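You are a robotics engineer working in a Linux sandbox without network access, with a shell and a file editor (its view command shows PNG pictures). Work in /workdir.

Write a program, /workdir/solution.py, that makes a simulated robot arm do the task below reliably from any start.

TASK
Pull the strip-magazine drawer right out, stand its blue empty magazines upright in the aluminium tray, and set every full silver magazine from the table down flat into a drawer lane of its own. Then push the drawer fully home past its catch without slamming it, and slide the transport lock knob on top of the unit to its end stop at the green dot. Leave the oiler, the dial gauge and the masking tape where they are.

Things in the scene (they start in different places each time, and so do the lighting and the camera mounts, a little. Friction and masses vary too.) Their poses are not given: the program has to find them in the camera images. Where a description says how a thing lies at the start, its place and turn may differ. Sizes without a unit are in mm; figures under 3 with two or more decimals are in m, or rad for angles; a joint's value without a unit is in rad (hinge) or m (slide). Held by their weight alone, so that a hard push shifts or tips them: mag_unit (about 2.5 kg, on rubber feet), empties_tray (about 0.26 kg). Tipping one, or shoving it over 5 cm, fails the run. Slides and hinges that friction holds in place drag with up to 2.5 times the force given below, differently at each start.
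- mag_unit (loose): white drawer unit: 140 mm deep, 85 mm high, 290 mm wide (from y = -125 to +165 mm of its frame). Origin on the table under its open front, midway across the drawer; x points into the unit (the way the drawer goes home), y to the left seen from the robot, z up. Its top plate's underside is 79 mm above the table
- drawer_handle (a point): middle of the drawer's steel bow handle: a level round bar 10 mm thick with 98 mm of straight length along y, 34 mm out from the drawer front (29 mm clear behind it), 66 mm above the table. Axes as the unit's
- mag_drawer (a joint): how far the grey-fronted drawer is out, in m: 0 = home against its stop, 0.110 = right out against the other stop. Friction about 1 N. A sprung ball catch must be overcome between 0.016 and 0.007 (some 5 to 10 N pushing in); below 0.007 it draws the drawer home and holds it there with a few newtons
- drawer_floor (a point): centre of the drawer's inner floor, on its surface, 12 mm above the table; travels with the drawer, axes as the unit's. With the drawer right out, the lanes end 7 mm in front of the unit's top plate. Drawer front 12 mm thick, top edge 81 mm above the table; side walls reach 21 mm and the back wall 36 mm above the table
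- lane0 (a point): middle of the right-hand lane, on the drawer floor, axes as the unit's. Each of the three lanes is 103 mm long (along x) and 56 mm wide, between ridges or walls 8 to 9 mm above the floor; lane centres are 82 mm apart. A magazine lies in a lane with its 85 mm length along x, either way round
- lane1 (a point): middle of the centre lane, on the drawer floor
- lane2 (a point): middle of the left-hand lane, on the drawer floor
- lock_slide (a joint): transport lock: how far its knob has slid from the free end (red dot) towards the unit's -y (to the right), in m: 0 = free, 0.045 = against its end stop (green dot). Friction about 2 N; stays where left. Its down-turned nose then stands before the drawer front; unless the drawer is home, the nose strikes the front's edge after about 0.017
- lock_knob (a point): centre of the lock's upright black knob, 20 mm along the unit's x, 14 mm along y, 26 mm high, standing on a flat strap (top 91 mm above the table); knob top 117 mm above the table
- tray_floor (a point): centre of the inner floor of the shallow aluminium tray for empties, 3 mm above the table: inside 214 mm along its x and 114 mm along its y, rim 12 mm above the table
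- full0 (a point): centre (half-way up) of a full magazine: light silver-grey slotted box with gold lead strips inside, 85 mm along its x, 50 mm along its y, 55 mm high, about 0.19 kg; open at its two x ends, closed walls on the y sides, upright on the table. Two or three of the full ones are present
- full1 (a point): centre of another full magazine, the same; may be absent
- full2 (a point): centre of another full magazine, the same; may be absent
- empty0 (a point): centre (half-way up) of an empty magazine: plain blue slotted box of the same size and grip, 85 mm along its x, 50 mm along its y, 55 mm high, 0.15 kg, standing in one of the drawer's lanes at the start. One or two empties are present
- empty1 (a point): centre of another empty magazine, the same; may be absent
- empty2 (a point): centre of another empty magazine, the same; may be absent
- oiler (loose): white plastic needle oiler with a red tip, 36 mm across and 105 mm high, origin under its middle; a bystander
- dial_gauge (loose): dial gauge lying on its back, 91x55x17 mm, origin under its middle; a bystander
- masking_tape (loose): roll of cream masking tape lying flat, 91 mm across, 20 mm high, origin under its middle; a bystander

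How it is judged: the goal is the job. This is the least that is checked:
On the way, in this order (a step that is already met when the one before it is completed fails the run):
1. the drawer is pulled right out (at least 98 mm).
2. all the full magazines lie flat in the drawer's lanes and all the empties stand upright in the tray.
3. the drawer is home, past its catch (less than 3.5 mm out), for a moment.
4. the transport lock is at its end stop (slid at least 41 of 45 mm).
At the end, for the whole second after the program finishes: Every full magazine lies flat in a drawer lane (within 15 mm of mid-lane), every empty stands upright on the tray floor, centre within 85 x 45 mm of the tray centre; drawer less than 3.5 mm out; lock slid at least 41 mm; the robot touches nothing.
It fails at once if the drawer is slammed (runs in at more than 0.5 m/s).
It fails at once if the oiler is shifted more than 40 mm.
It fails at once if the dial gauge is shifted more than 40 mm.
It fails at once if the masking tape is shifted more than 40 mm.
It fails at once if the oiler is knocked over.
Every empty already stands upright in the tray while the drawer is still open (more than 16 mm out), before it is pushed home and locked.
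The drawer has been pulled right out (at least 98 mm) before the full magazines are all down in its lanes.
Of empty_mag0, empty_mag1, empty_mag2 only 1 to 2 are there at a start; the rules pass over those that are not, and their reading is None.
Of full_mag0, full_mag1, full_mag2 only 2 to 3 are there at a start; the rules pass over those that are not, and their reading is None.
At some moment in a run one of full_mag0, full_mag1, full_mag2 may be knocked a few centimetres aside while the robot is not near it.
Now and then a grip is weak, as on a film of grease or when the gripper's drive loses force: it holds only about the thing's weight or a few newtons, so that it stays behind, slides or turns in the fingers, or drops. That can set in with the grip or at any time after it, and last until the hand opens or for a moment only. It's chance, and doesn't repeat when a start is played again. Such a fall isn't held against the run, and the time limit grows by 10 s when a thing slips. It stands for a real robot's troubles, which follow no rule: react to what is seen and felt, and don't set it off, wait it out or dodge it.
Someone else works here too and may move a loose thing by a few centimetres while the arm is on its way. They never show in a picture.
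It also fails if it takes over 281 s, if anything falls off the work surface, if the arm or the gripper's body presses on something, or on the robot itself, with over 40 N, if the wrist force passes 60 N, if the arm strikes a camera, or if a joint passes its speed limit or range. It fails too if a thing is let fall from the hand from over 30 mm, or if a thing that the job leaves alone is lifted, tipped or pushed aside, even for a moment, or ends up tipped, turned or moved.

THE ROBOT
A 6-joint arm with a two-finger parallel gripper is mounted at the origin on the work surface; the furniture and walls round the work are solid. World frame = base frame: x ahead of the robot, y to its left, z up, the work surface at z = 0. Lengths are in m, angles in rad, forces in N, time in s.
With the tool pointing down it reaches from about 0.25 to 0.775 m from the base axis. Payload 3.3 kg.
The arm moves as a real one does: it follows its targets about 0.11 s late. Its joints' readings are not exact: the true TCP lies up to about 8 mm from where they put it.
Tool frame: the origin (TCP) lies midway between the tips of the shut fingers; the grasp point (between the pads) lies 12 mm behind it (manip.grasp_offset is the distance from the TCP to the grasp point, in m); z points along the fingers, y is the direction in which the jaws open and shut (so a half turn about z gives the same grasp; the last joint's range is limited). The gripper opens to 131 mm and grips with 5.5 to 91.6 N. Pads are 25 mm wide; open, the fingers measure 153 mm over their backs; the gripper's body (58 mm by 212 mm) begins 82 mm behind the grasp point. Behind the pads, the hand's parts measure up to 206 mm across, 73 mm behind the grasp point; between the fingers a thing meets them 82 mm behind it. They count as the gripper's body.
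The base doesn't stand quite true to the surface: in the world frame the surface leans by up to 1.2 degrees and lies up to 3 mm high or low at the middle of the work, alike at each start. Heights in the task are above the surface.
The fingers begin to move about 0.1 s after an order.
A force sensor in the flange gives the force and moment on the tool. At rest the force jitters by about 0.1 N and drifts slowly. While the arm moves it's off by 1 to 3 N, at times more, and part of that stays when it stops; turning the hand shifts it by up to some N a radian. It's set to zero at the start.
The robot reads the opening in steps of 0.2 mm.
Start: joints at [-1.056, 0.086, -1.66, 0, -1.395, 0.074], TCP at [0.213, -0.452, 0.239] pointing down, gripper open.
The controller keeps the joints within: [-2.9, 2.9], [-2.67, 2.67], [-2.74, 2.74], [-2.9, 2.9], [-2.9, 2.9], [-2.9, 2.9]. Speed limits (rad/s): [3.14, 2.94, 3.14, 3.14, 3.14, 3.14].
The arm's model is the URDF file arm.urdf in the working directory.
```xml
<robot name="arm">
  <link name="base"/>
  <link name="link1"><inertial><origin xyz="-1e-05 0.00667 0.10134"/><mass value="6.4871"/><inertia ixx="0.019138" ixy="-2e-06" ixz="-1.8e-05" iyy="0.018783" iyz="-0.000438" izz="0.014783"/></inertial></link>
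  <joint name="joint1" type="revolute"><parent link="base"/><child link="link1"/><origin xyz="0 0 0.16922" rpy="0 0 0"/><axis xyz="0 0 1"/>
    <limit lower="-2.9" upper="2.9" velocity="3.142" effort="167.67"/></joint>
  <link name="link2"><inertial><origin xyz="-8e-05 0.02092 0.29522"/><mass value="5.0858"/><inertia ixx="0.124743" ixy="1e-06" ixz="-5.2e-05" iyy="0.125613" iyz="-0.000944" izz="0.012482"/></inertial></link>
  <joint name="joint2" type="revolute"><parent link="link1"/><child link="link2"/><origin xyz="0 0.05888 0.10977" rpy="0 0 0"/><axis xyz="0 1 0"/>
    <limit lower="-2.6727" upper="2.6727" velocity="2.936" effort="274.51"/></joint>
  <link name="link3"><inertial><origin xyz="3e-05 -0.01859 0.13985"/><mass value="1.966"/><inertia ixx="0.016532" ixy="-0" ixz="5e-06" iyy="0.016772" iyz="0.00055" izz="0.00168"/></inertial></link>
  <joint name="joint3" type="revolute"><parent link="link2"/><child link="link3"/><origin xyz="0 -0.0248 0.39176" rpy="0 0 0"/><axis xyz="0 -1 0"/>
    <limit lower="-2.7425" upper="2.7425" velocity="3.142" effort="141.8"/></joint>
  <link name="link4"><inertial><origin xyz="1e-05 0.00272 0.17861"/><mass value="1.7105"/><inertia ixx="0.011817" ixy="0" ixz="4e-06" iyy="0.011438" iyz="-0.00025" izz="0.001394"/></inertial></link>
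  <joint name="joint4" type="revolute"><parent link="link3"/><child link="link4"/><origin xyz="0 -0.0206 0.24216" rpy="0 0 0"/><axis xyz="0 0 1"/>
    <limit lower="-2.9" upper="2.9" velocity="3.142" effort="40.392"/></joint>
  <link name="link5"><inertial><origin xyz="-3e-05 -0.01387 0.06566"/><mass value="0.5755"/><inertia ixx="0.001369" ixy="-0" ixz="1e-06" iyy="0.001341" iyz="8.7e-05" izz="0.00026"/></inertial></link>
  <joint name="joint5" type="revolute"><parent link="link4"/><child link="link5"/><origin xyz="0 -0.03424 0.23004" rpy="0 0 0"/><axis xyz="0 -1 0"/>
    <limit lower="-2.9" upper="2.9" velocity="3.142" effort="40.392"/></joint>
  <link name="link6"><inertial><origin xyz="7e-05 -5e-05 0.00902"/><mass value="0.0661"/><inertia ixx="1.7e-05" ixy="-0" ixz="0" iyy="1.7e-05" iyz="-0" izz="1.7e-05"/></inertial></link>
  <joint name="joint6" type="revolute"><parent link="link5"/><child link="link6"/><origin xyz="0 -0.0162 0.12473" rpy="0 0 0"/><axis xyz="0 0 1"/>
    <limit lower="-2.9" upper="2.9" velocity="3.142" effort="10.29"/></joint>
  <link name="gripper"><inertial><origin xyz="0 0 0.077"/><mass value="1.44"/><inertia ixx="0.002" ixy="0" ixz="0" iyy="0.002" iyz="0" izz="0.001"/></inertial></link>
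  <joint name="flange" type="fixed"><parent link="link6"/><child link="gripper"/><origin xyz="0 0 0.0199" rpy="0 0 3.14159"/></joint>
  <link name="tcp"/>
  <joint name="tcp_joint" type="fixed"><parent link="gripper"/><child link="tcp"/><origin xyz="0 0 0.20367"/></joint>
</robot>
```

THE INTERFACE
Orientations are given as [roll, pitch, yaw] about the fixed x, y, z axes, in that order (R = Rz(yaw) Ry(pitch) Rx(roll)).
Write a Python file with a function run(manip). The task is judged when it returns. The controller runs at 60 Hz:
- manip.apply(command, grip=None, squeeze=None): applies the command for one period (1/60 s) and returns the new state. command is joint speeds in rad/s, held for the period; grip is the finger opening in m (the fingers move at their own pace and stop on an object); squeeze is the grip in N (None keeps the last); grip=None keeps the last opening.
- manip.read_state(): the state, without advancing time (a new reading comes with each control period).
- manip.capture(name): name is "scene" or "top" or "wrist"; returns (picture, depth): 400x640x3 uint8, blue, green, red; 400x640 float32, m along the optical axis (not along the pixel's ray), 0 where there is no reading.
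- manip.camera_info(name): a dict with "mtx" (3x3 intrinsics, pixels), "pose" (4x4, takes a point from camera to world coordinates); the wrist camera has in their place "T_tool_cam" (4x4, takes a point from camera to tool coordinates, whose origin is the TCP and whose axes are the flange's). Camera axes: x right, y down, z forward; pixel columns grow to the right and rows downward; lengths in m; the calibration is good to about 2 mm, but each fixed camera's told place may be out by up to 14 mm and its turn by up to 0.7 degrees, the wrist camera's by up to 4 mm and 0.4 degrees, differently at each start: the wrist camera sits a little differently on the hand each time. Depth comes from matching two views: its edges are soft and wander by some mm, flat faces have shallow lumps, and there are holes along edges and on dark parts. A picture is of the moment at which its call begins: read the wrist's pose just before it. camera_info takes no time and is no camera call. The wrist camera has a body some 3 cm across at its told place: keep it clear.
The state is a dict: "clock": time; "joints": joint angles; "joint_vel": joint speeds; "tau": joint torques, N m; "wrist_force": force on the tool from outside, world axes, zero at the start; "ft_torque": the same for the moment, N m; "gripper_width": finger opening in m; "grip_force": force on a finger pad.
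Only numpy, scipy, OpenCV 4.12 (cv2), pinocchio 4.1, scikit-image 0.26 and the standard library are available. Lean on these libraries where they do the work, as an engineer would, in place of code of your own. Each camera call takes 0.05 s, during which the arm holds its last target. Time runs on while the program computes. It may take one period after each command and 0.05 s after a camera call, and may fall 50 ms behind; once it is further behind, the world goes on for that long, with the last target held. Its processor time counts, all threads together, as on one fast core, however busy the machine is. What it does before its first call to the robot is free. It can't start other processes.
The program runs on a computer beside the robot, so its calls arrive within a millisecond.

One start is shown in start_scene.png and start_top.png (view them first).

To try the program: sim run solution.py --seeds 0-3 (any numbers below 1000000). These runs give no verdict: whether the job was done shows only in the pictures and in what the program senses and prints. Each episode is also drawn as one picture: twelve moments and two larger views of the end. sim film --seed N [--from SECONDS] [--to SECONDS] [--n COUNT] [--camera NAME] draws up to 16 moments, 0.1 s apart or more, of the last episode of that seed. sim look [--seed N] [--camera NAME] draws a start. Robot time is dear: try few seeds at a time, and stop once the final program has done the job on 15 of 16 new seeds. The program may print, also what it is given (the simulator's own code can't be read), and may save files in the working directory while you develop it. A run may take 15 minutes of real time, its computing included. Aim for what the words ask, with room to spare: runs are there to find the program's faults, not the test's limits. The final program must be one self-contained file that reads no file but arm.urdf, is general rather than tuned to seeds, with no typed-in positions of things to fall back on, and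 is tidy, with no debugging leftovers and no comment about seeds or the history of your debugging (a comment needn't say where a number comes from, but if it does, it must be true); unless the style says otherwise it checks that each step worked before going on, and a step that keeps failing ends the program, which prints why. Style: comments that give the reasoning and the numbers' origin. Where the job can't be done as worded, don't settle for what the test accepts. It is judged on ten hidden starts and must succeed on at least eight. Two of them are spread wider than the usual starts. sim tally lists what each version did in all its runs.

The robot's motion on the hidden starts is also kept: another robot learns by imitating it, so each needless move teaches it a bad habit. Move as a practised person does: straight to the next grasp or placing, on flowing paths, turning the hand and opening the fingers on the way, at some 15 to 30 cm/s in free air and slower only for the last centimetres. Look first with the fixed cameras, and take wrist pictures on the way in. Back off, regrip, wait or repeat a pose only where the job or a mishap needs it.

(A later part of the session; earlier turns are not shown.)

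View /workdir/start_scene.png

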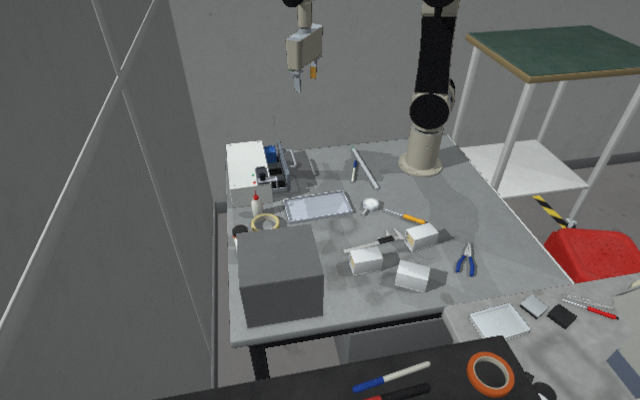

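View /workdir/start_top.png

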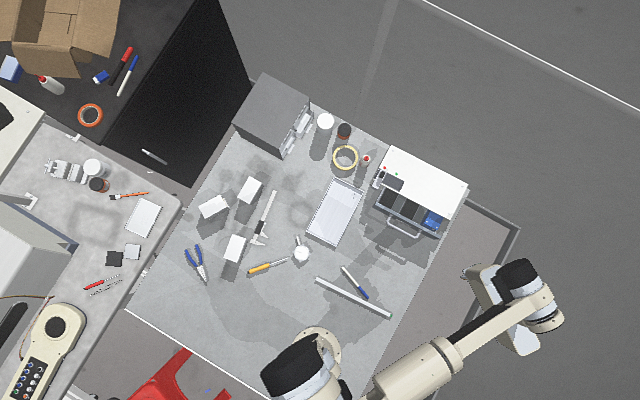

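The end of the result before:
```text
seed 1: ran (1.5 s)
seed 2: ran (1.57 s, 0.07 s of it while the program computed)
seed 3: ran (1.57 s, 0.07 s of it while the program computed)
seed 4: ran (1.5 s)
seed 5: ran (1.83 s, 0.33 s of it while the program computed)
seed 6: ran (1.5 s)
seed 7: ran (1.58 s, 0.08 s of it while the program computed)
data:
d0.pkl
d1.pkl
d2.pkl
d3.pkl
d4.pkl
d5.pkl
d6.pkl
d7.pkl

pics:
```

```bash
cd /workdir; cat > view.py <<'E'
import numpy as np, pickle, cv2
def cloud(dep,K,T):
    v,u=np.mgrid[:400,:640]
    P=np.stack([(u-K[0,2])/K[0,0]*dep,(v-K[1,2])/K[1,1]*dep,dep],-1)
    return P@T[:3,:3].T+T[:3,3]
ims=[];ims2=[]
for s in range(8):
    d=pickle.load(open(f'data/d{s}.pkl','rb'))
    ims.append(d['top'][0]);ims2.append(d['scene'][0])
    print(d['top_info']['pose'][:3,3],d['scene_info']['pose'][:3,3],d['state']['joints'])
cv2.imwrite('pics/tops.png',np.vstack([np.hstack(ims[i:i+2]) for i in range(0,8,2)]))
cv2.imwrite('pics/scenes.png',np.vstack([np.hstack(ims2[i:i+2]) for i in range(0,8,2)]))
d=pickle.load(open(f'data/d0.pkl','rb'))
o=[]
for n in ['top','scene']:
    P=cloud(d[n][1],d[n+'_info']['mtx'],d[n+'_info']['pose'])
    h=cv2.applyColorMap(np.clip((P[...,2]+.02)/.15*255,0,255).astype(np.uint8),cv2.COLORMAP_TURBO);h[d[n][1]==0]=0
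    o.append(np.hstack([cv2.resize(x[40:360,120:560],None,fx=2,fy=2,interpolation=cv2.INTER_NEAREST) for x in (d[n][0],h)]))
cv2.imwrite('pics/h.png',np.vstack(o))
E
python3 view.py
```

View /workdir/pics/tops.png

View /workdir/pics/scenes.png

View /workdir/pics/h.png

```text
[0.37799981 0.04773252 1.39673782] [1.1886902  0.71923895 0.89458141] [-1.05600895e+00  8.65024264e-02 -1.66078686e+00  1.09648380e-04
 -1.39519256e+00  7.39950700e-02]
[0.36786608 0.0398544  1.3860669 ] [1.2083146  0.73986016 0.88916141] [-1.05600661e+00  8.65045741e-02 -1.66079013e+00  1.07315692e-04
 -1.39519190e+00  7.40012686e-02]
[0.36120669 0.02923532 1.42409553] [1.18146256 0.72539651 0.89513377] [-1.05600345e+00  8.65046543e-02 -1.66078862e+00  1.09429843e-04
 -1.39519445e+00  7.40031487e-02]
[0.37551619 0.02917644 1.41730366] [1.1936255  0.73897011 0.89969816] [-1.05600572e+00  8.65042326e-02 -1.66079096e+00  1.09163522e-04
 -1.39518875e+00  7.40000338e-02]
[0.37168665 0.03676708 1.37922078] [1.19928553 0.74770654 0.91784151] [-1.05600605e+00  8.65046727e-02 -1.66078929e+00  1.11042618e-04
 -1.39519141e+00  7.39998741e-02]
[0.34866653 0.03612674 1.41163164] [1.19940703 0.75190979 0.89187379] [-1.05600555e+00  8.65021878e-02 -1.66078989e+00  1.05589742e-04
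 -1.39519097e+00  7.39969294e-02]
[0.35291902 0.01953082 1.41856743] [1.20833442 0.75430927 0.918093  ] [-1.05600916e+00  8.65018029e-02 -1.66078998e+00  1.08158144e-04
 -1.39519523e+00  7.40027442e-02]
[0.36717296 0.04452789 1.38477004] [1.17260698 0.73235443 0.88627179] [-1.05600830e+00  8.65047527e-02 -1.66079048e+00  1.04689785e-04
 -1.39519140e+00  7.39976883e-02]
```

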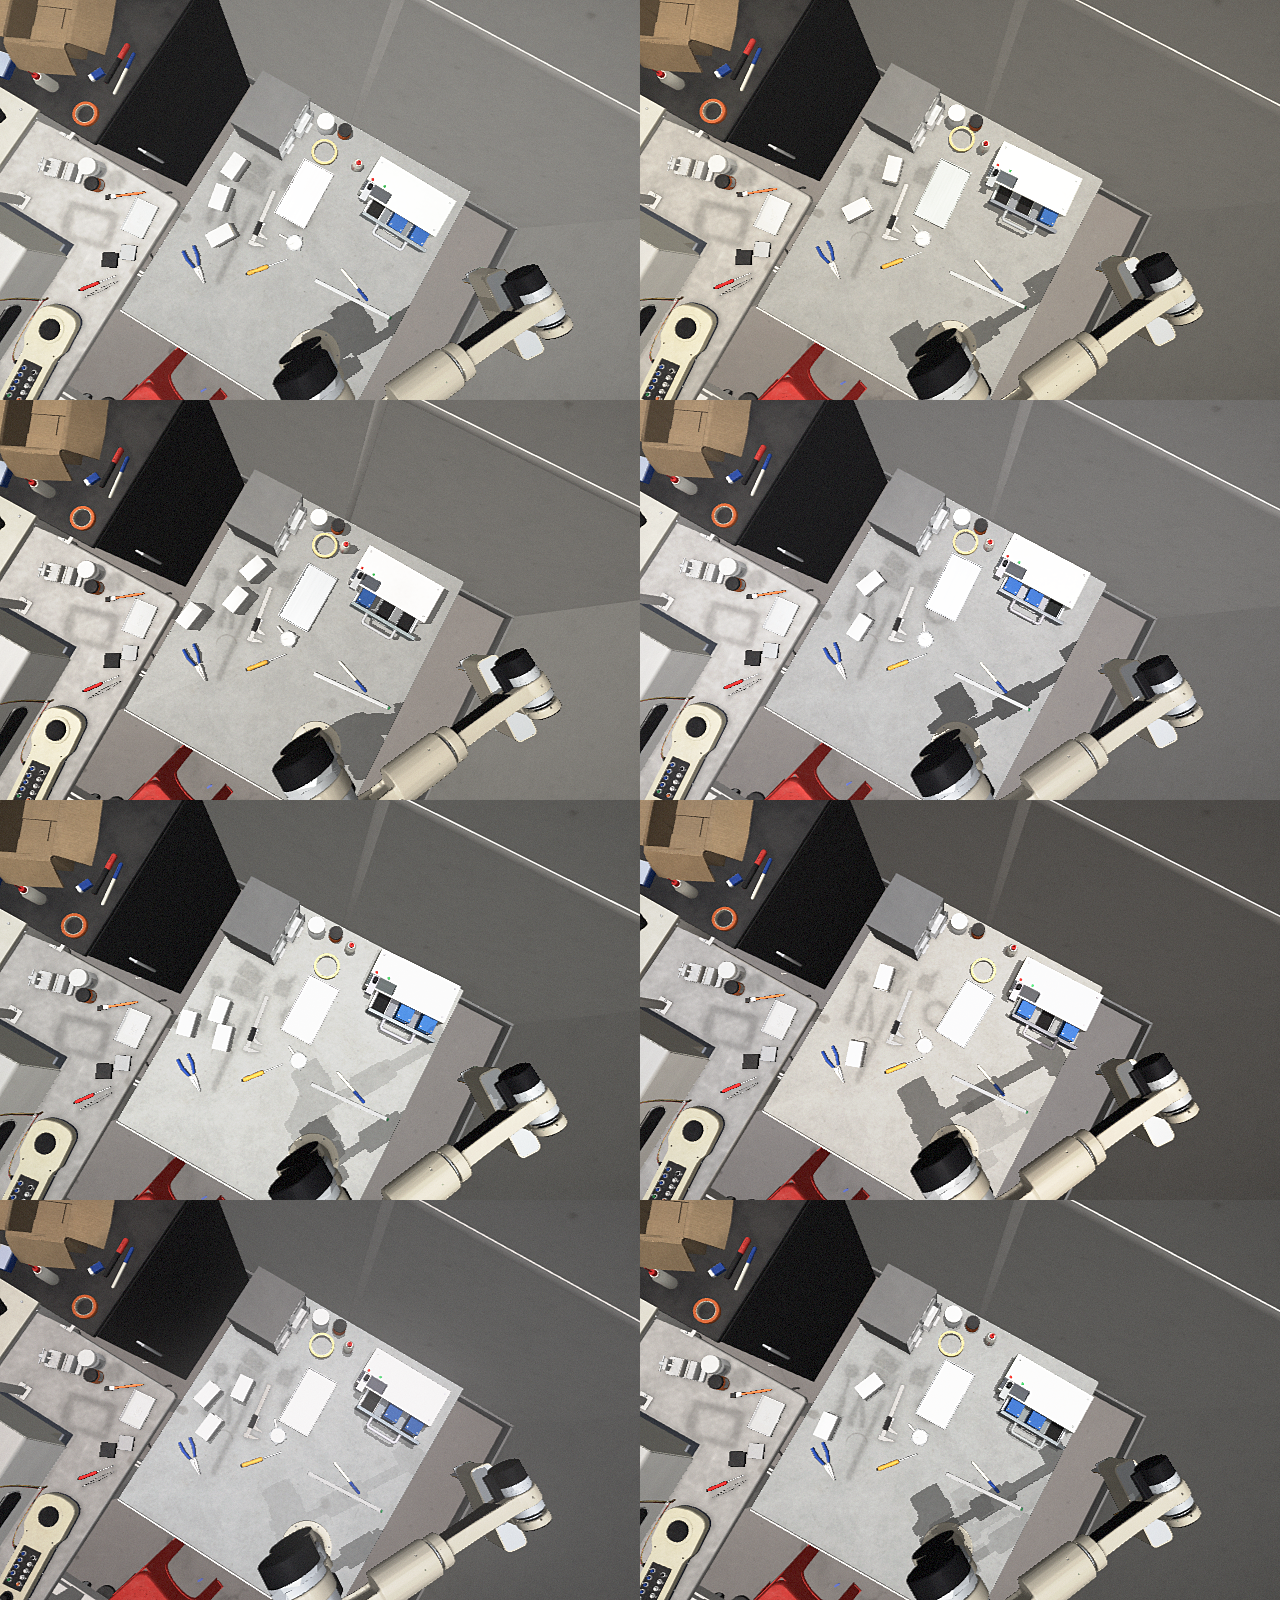

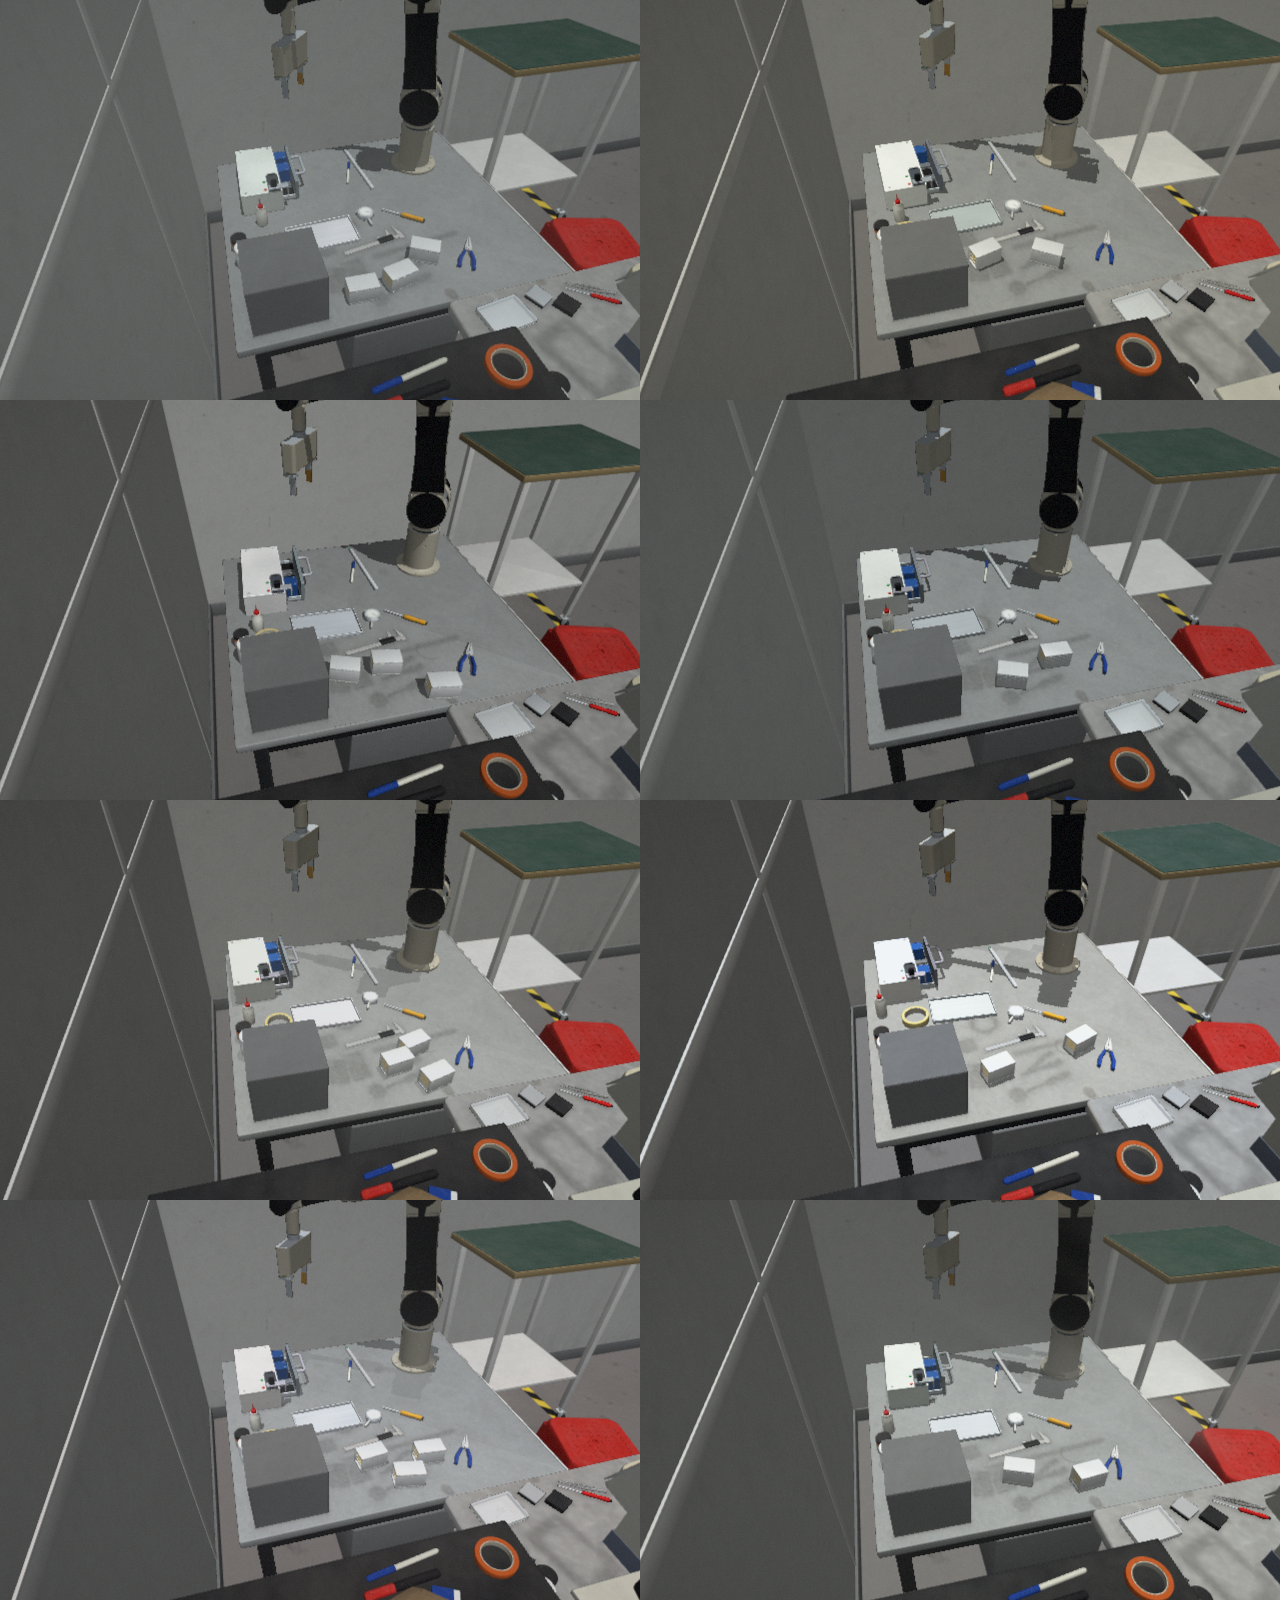

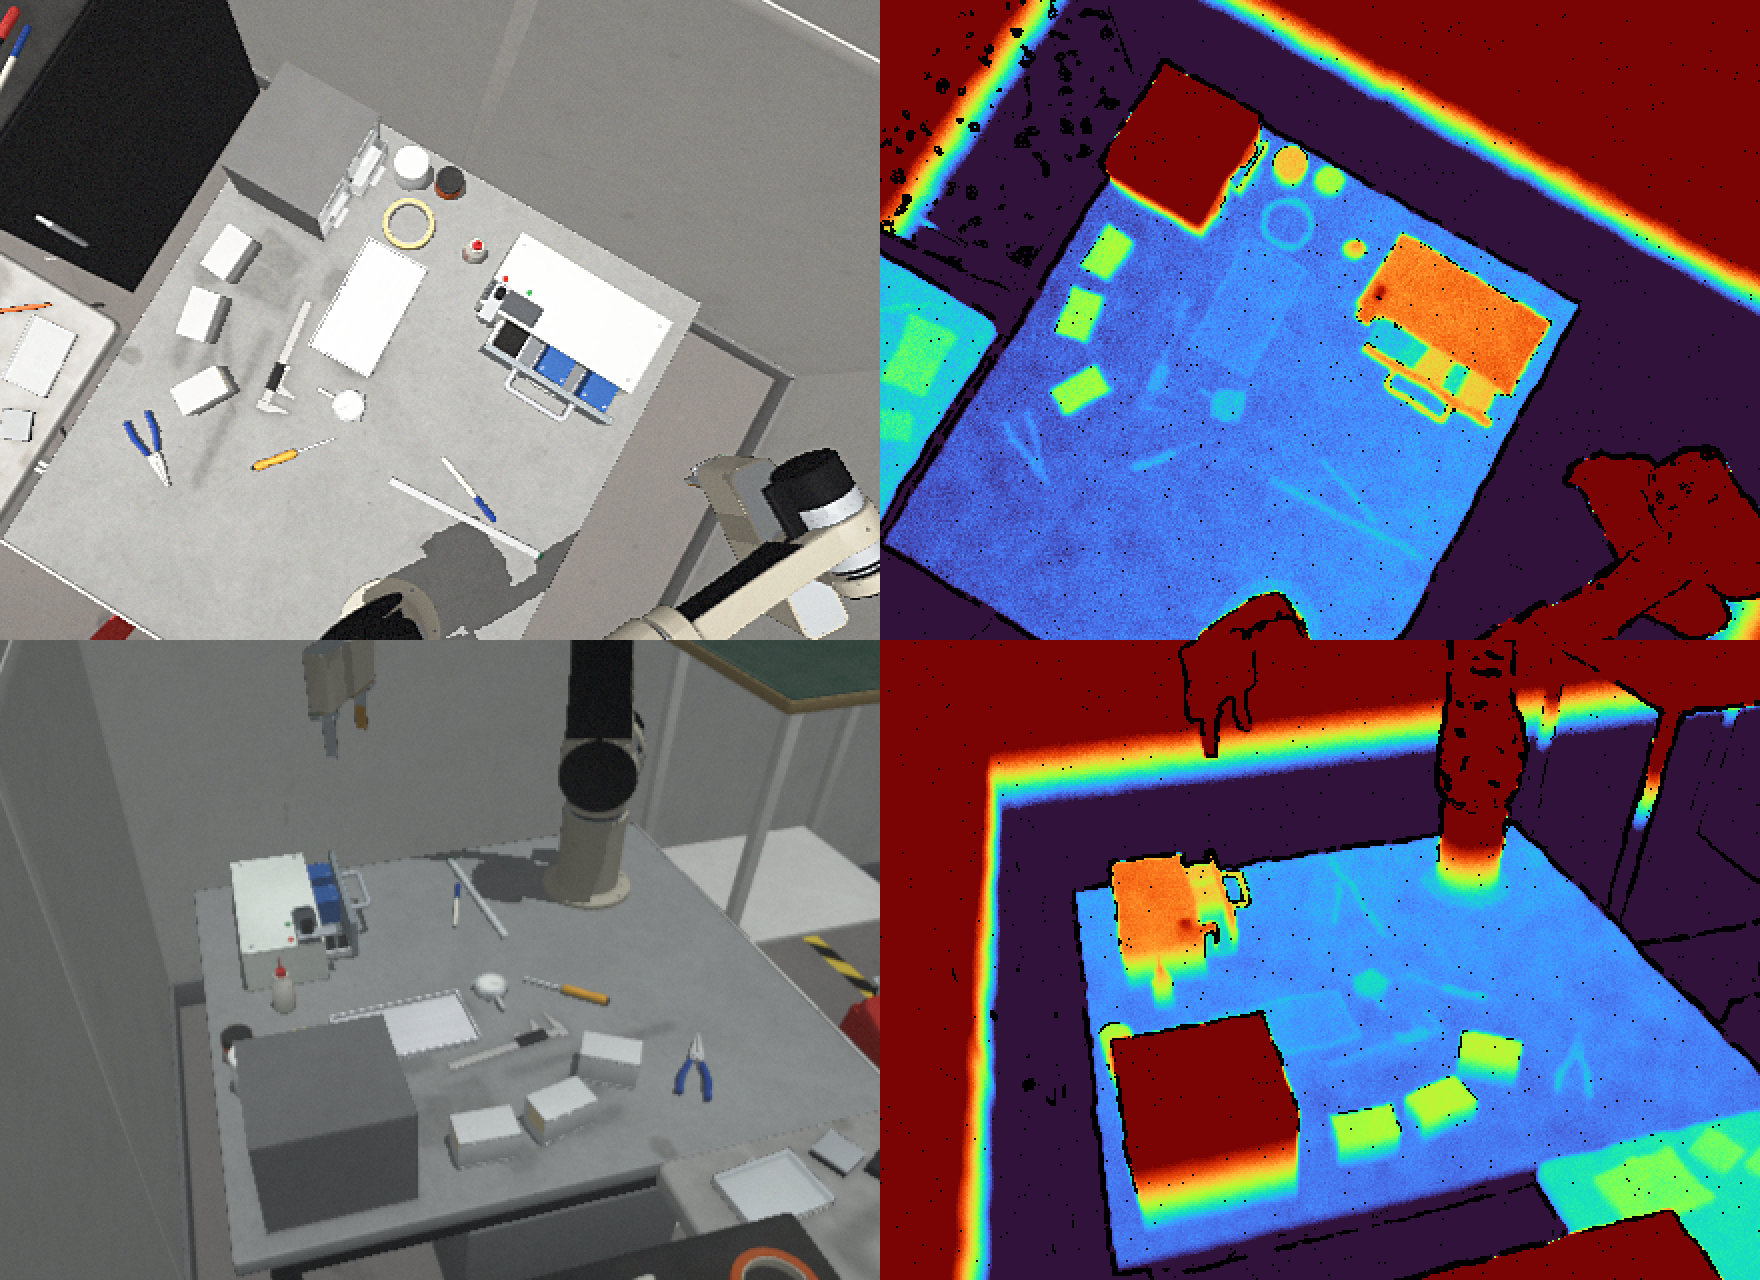

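```bash
cd /workdir; cat > view2.py <<'E'
import numpy as np, pickle, cv2
def cloud(dep,K,T):
    v,u=np.mgrid[:400,:640]
    P=np.stack([(u-K[0,2])/K[0,0]*dep,(v-K[1,2])/K[1,1]*dep,dep],-1)
    return P@T[:3,:3].T+T[:3,3]
o=[]
for s in (0,2,4,5):
    d=pickle.load(open(f'data/d{s}.pkl','rb'))
    n='top';im,dep=d[n]
    P=cloud(dep,d[n+'_info']['mtx'],d[n+'_info']['pose'])
    m=(dep>0)&(np.abs(P[...,2])<.03)&(np.hypot(P[...,0]-.4,P[...,1]-.1)<.3)
    Q=P[m]
    for t in (.03,.008,.004):
        A=np.c_[Q[:,:2],np.ones(len(Q))];c=np.linalg.lstsq(A,Q[:,2],rcond=None)[0];r=Q[:,2]-A@c;Q=Q[np.abs(r)<t]
    print(c,r.std())
    H=P[...,2]-(P[...,0]*c[0]+P[...,1]*c[1]+c[2])
    img=np.zeros((900,1100,3),np.uint8);hm=img.copy()
    ok=(dep>0)&(H>-.03)&(H<.3);p=P[ok];h=H[ok];col=im[ok]
    hc=cv2.applyColorMap(np.clip((h+.005)/.06*255,0,255).astype(np.uint8)[:,None],cv2.COLORMAP_TURBO)[:,0]
    for i in np.argsort(h):
        u,v=int((.7-p[i,1])*1000),int((.9-p[i,0])*1000)
        if 0<=u<1100 and 0<=v<900:
            img[max(v-2,0):v+2,max(u-2,0):u+2]=col[i];hm[max(v-2,0):v+2,max(u-2,0):u+2]=hc[i]
    for a in (img,hm):
        for k in range(0,1100,100): cv2.line(a,(k,0),(k,900),(0,120,0));cv2.putText(a,f'{.7-k/1000:.1f}',(k,15),0,.5,(0,255,255))
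        for k in range(0,900,100): cv2.line(a,(0,k),(1100,k),(0,120,0));cv2.putText(a,f'{.9-k/1000:.1f}',(0,k+30),0,.5,(0,255,255))
    o.append(np.hstack([img,hm]))
    print(H[(np.hypot(P[...,0]-.7,P[...,1]-.25)<.1)].max())
cv2.imwrite('pics/plan.png',np.vstack(o[1:3]))
E
python3 view2.py
```

View /workdir/pics/plan.png

```text
[-9.42334545e-05 -1.89067295e-02  4.62399469e-03] 0.0032894085410792727
0.1754473484937535
[ 0.00502665 -0.01561884  0.00657814] 0.0033803239370022373
0.17816194181078004
[-0.00337038 -0.01932572 -0.01296353] 0.003314430556118049
0.1765512234881185
[-0.00169566 -0.02131018 -0.00326386] 0.003384001136349662
0.1759461541654269
```

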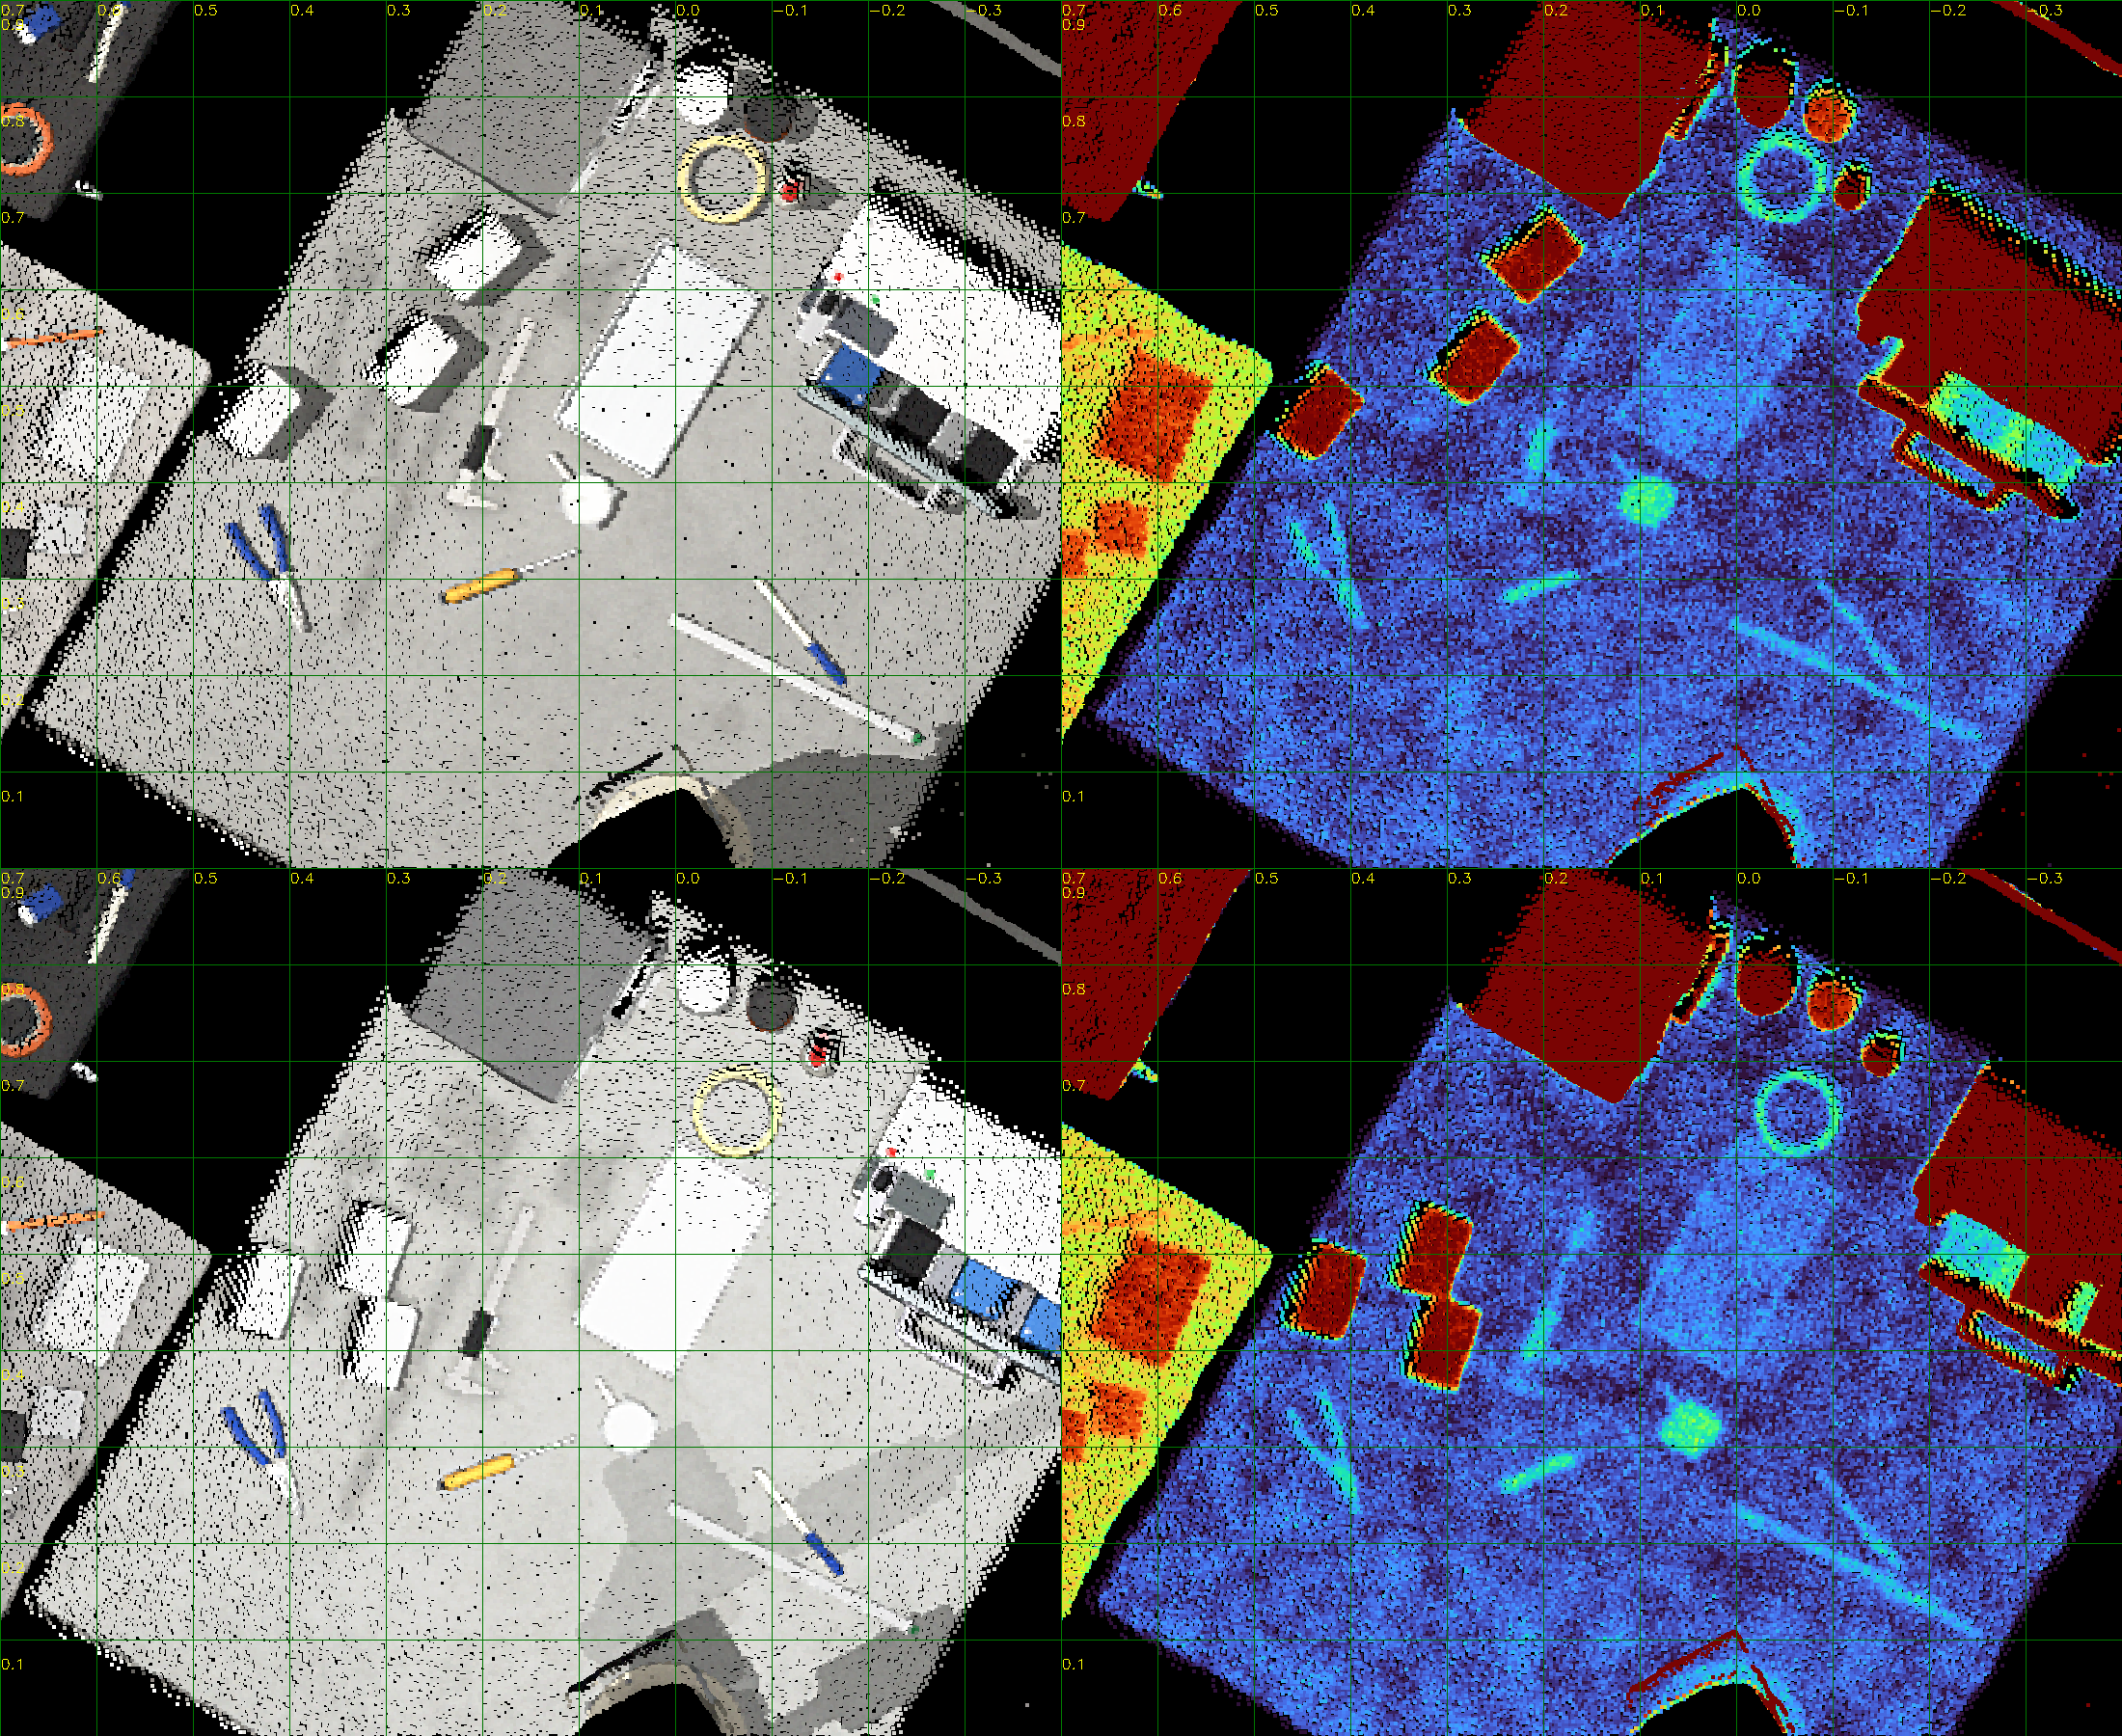

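```bash
cd /workdir; cat > explore.py <<'E'
import numpy as np, pickle, pinocchio as pin, time
from scipy.spatial.transform import Rotation as Rot
M=pin.buildModelFromUrdf('arm.urdf');D=M.createData();F=M.getFrameId('tcp')
def fk(q):
    pin.framesForwardKinematics(M,D,q);return D.oMf[F].homogeneous.copy()
def ik(q,p,yaw):
    R=Rot.from_euler('xyz',[np.pi,0,yaw]).as_matrix();q=q.copy()
    for i in range(3):
        T=fk(q);e=np.r_[p-T[:3,3],pin.log3(R@T[:3,:3].T)]
        q+=np.linalg.solve(pin.computeFrameJacobian(M,D,q,F,pin.LOCAL_WORLD_ALIGNED),e)
    return q
def run(manip):
    s=manip.read_state();q=s['joints'].copy();T=fk(q);print(T)
    x=np.r_[T[:3,3],np.arctan2(T[1,0],T[0,0])];print(x)
    log=[];shots=[]
    def shot(tag):
        st=manip.read_state();shots.append((tag,st,fk(st['joints']),manip.capture('wrist')))
    def go(g,grip=None,mid=None):
        nonlocal x,q
        g=np.array(g);n=int(60*max(1.0,np.linalg.norm(g[:3]-x[:3])/.16,abs(g[3]-x[3])/.8))
        for i in range(1,n+1):
            u=i/n;y=x+(g-x)*(10*u**3-15*u**4+6*u**5);q2=ik(q,y[:3],y[3]);st=manip.apply((q2-q)*60,grip=grip);q=q2;log.append((q.copy(),st))
            if mid and i==n//2: shot(mid)
        for i in range(25): log.append((q.copy(),manip.apply(np.zeros(6))))
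        x=g
    top=manip.capture('top')
    a=-np.pi/6
    k=round((x[3]-a)/np.pi)*np.pi
    y0=a+k
    print(y0)
    go([.40,-.27,.22,y0],.13);shot('u0');print(q)
    go([.42,-.28,.14,y0],.068,'m0');shot('u1')
    go([.38,-.26,.14,y0-np.pi/2],.028);shot('h-');print(q)
    go([.38,-.26,.14,y0+np.pi/2],.028);shot('h+');print(q)
    go([.52,-.20,.15,y0+np.pi/2],.0);shot('k')
    go([.52,.03,.14,y0],.068,'m1');shot('t')
    go([.52,.3,.20,y0],.09,'m2');shot('f');print(q)
    go([.52,.3,.10,y0],.09);shot('f2')
    pickle.dump(dict(log=log,shots=shots,info=manip.camera_info('wrist'),top=top,top_info=manip.camera_info('top')),open('data/ex.pkl','wb'))
E
sim run explore.py --seeds 0-0; ls pics
cat > v3.py <<'E'
import numpy as np, pickle, cv2
d=pickle.load(open('data/ex.pkl','rb'))
def cloud(dep,K,T):
    v,u=np.mgrid[:400,:640]
    P=np.stack([(u-K[0,2])/K[0,0]*dep,(v-K[1,2])/K[1,1]*dep,dep],-1)
    return P@T[:3,:3].T+T[:3,3]
o=[]
for tag,st,T,(im,dep) in d['shots']:
    P=cloud(dep,d['info']['mtx'],T@d['info']['T_tool_cam'])
    h=cv2.applyColorMap(np.clip((P[...,2]+.02)/.15*255,0,255).astype(np.uint8),cv2.COLORMAP_TURBO);h[dep==0]=0
    im=im.copy();cv2.putText(im,tag,(5,20),0,.7,(0,0,255),2)
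    o.append(np.hstack([im,h]))
cv2.imwrite('pics/w1.png',np.vstack(o[:4]));cv2.imwrite('pics/w2.png',np.vstack([o[i] for i in (4,5,7,9,10)]))
E
python3 v3.py
```

View /workdir/pics/w1.png

View /workdir/pics/w2.png

```text
seed 0: ran (19.73 s, 0.33 s of it while the program computed)
  peaks (forces smoothed over 0.04 s; joint_speed as a share of its limit): {'wrist_N': 2.17, 'joint_speed': 0.59}
  printed:
    [[ 4.26641051e-01 -9.04420972e-01 -3.43827080e-04  2.13249918e-01]
     [-9.04420595e-01 -4.26641188e-01  8.27111808e-04 -4.51984704e-01]
     [-8.94748059e-04 -4.19155591e-05 -9.99999599e-01  2.38071923e-01]
     [ 0.00000000e+00  0.00000000e+00  0.00000000e+00  1.00000000e+00]]
    [ 0.21324992 -0.4519847   0.23807192 -1.13002055]
    -0.5235987755982988
    [-5.17088984e-01  5.13630256e-02 -1.73701505e+00 -1.38851074e-16
     -1.35321458e+00  6.51244525e-03]
    [-5.19691765e-01  5.90877441e-02 -1.90684599e+00  7.11051044e-18
     -1.17565892e+00  1.57470599e+00]
    [-5.19691765e-01  5.90877441e-02 -1.90684599e+00  3.72192579e-17
     -1.17565892e+00 -1.56688666e+00]
    [ 5.84883088e-01  3.57798676e-01 -1.42127672e+00 -5.89579884e-17
     -1.36251726e+00  1.10848452e+00]
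seed 0 drawn, picture: /workdir/pics/film_9_0.png
1 run
film_9_0.png
h.png
plan.png
scenes.png
tops.png
```

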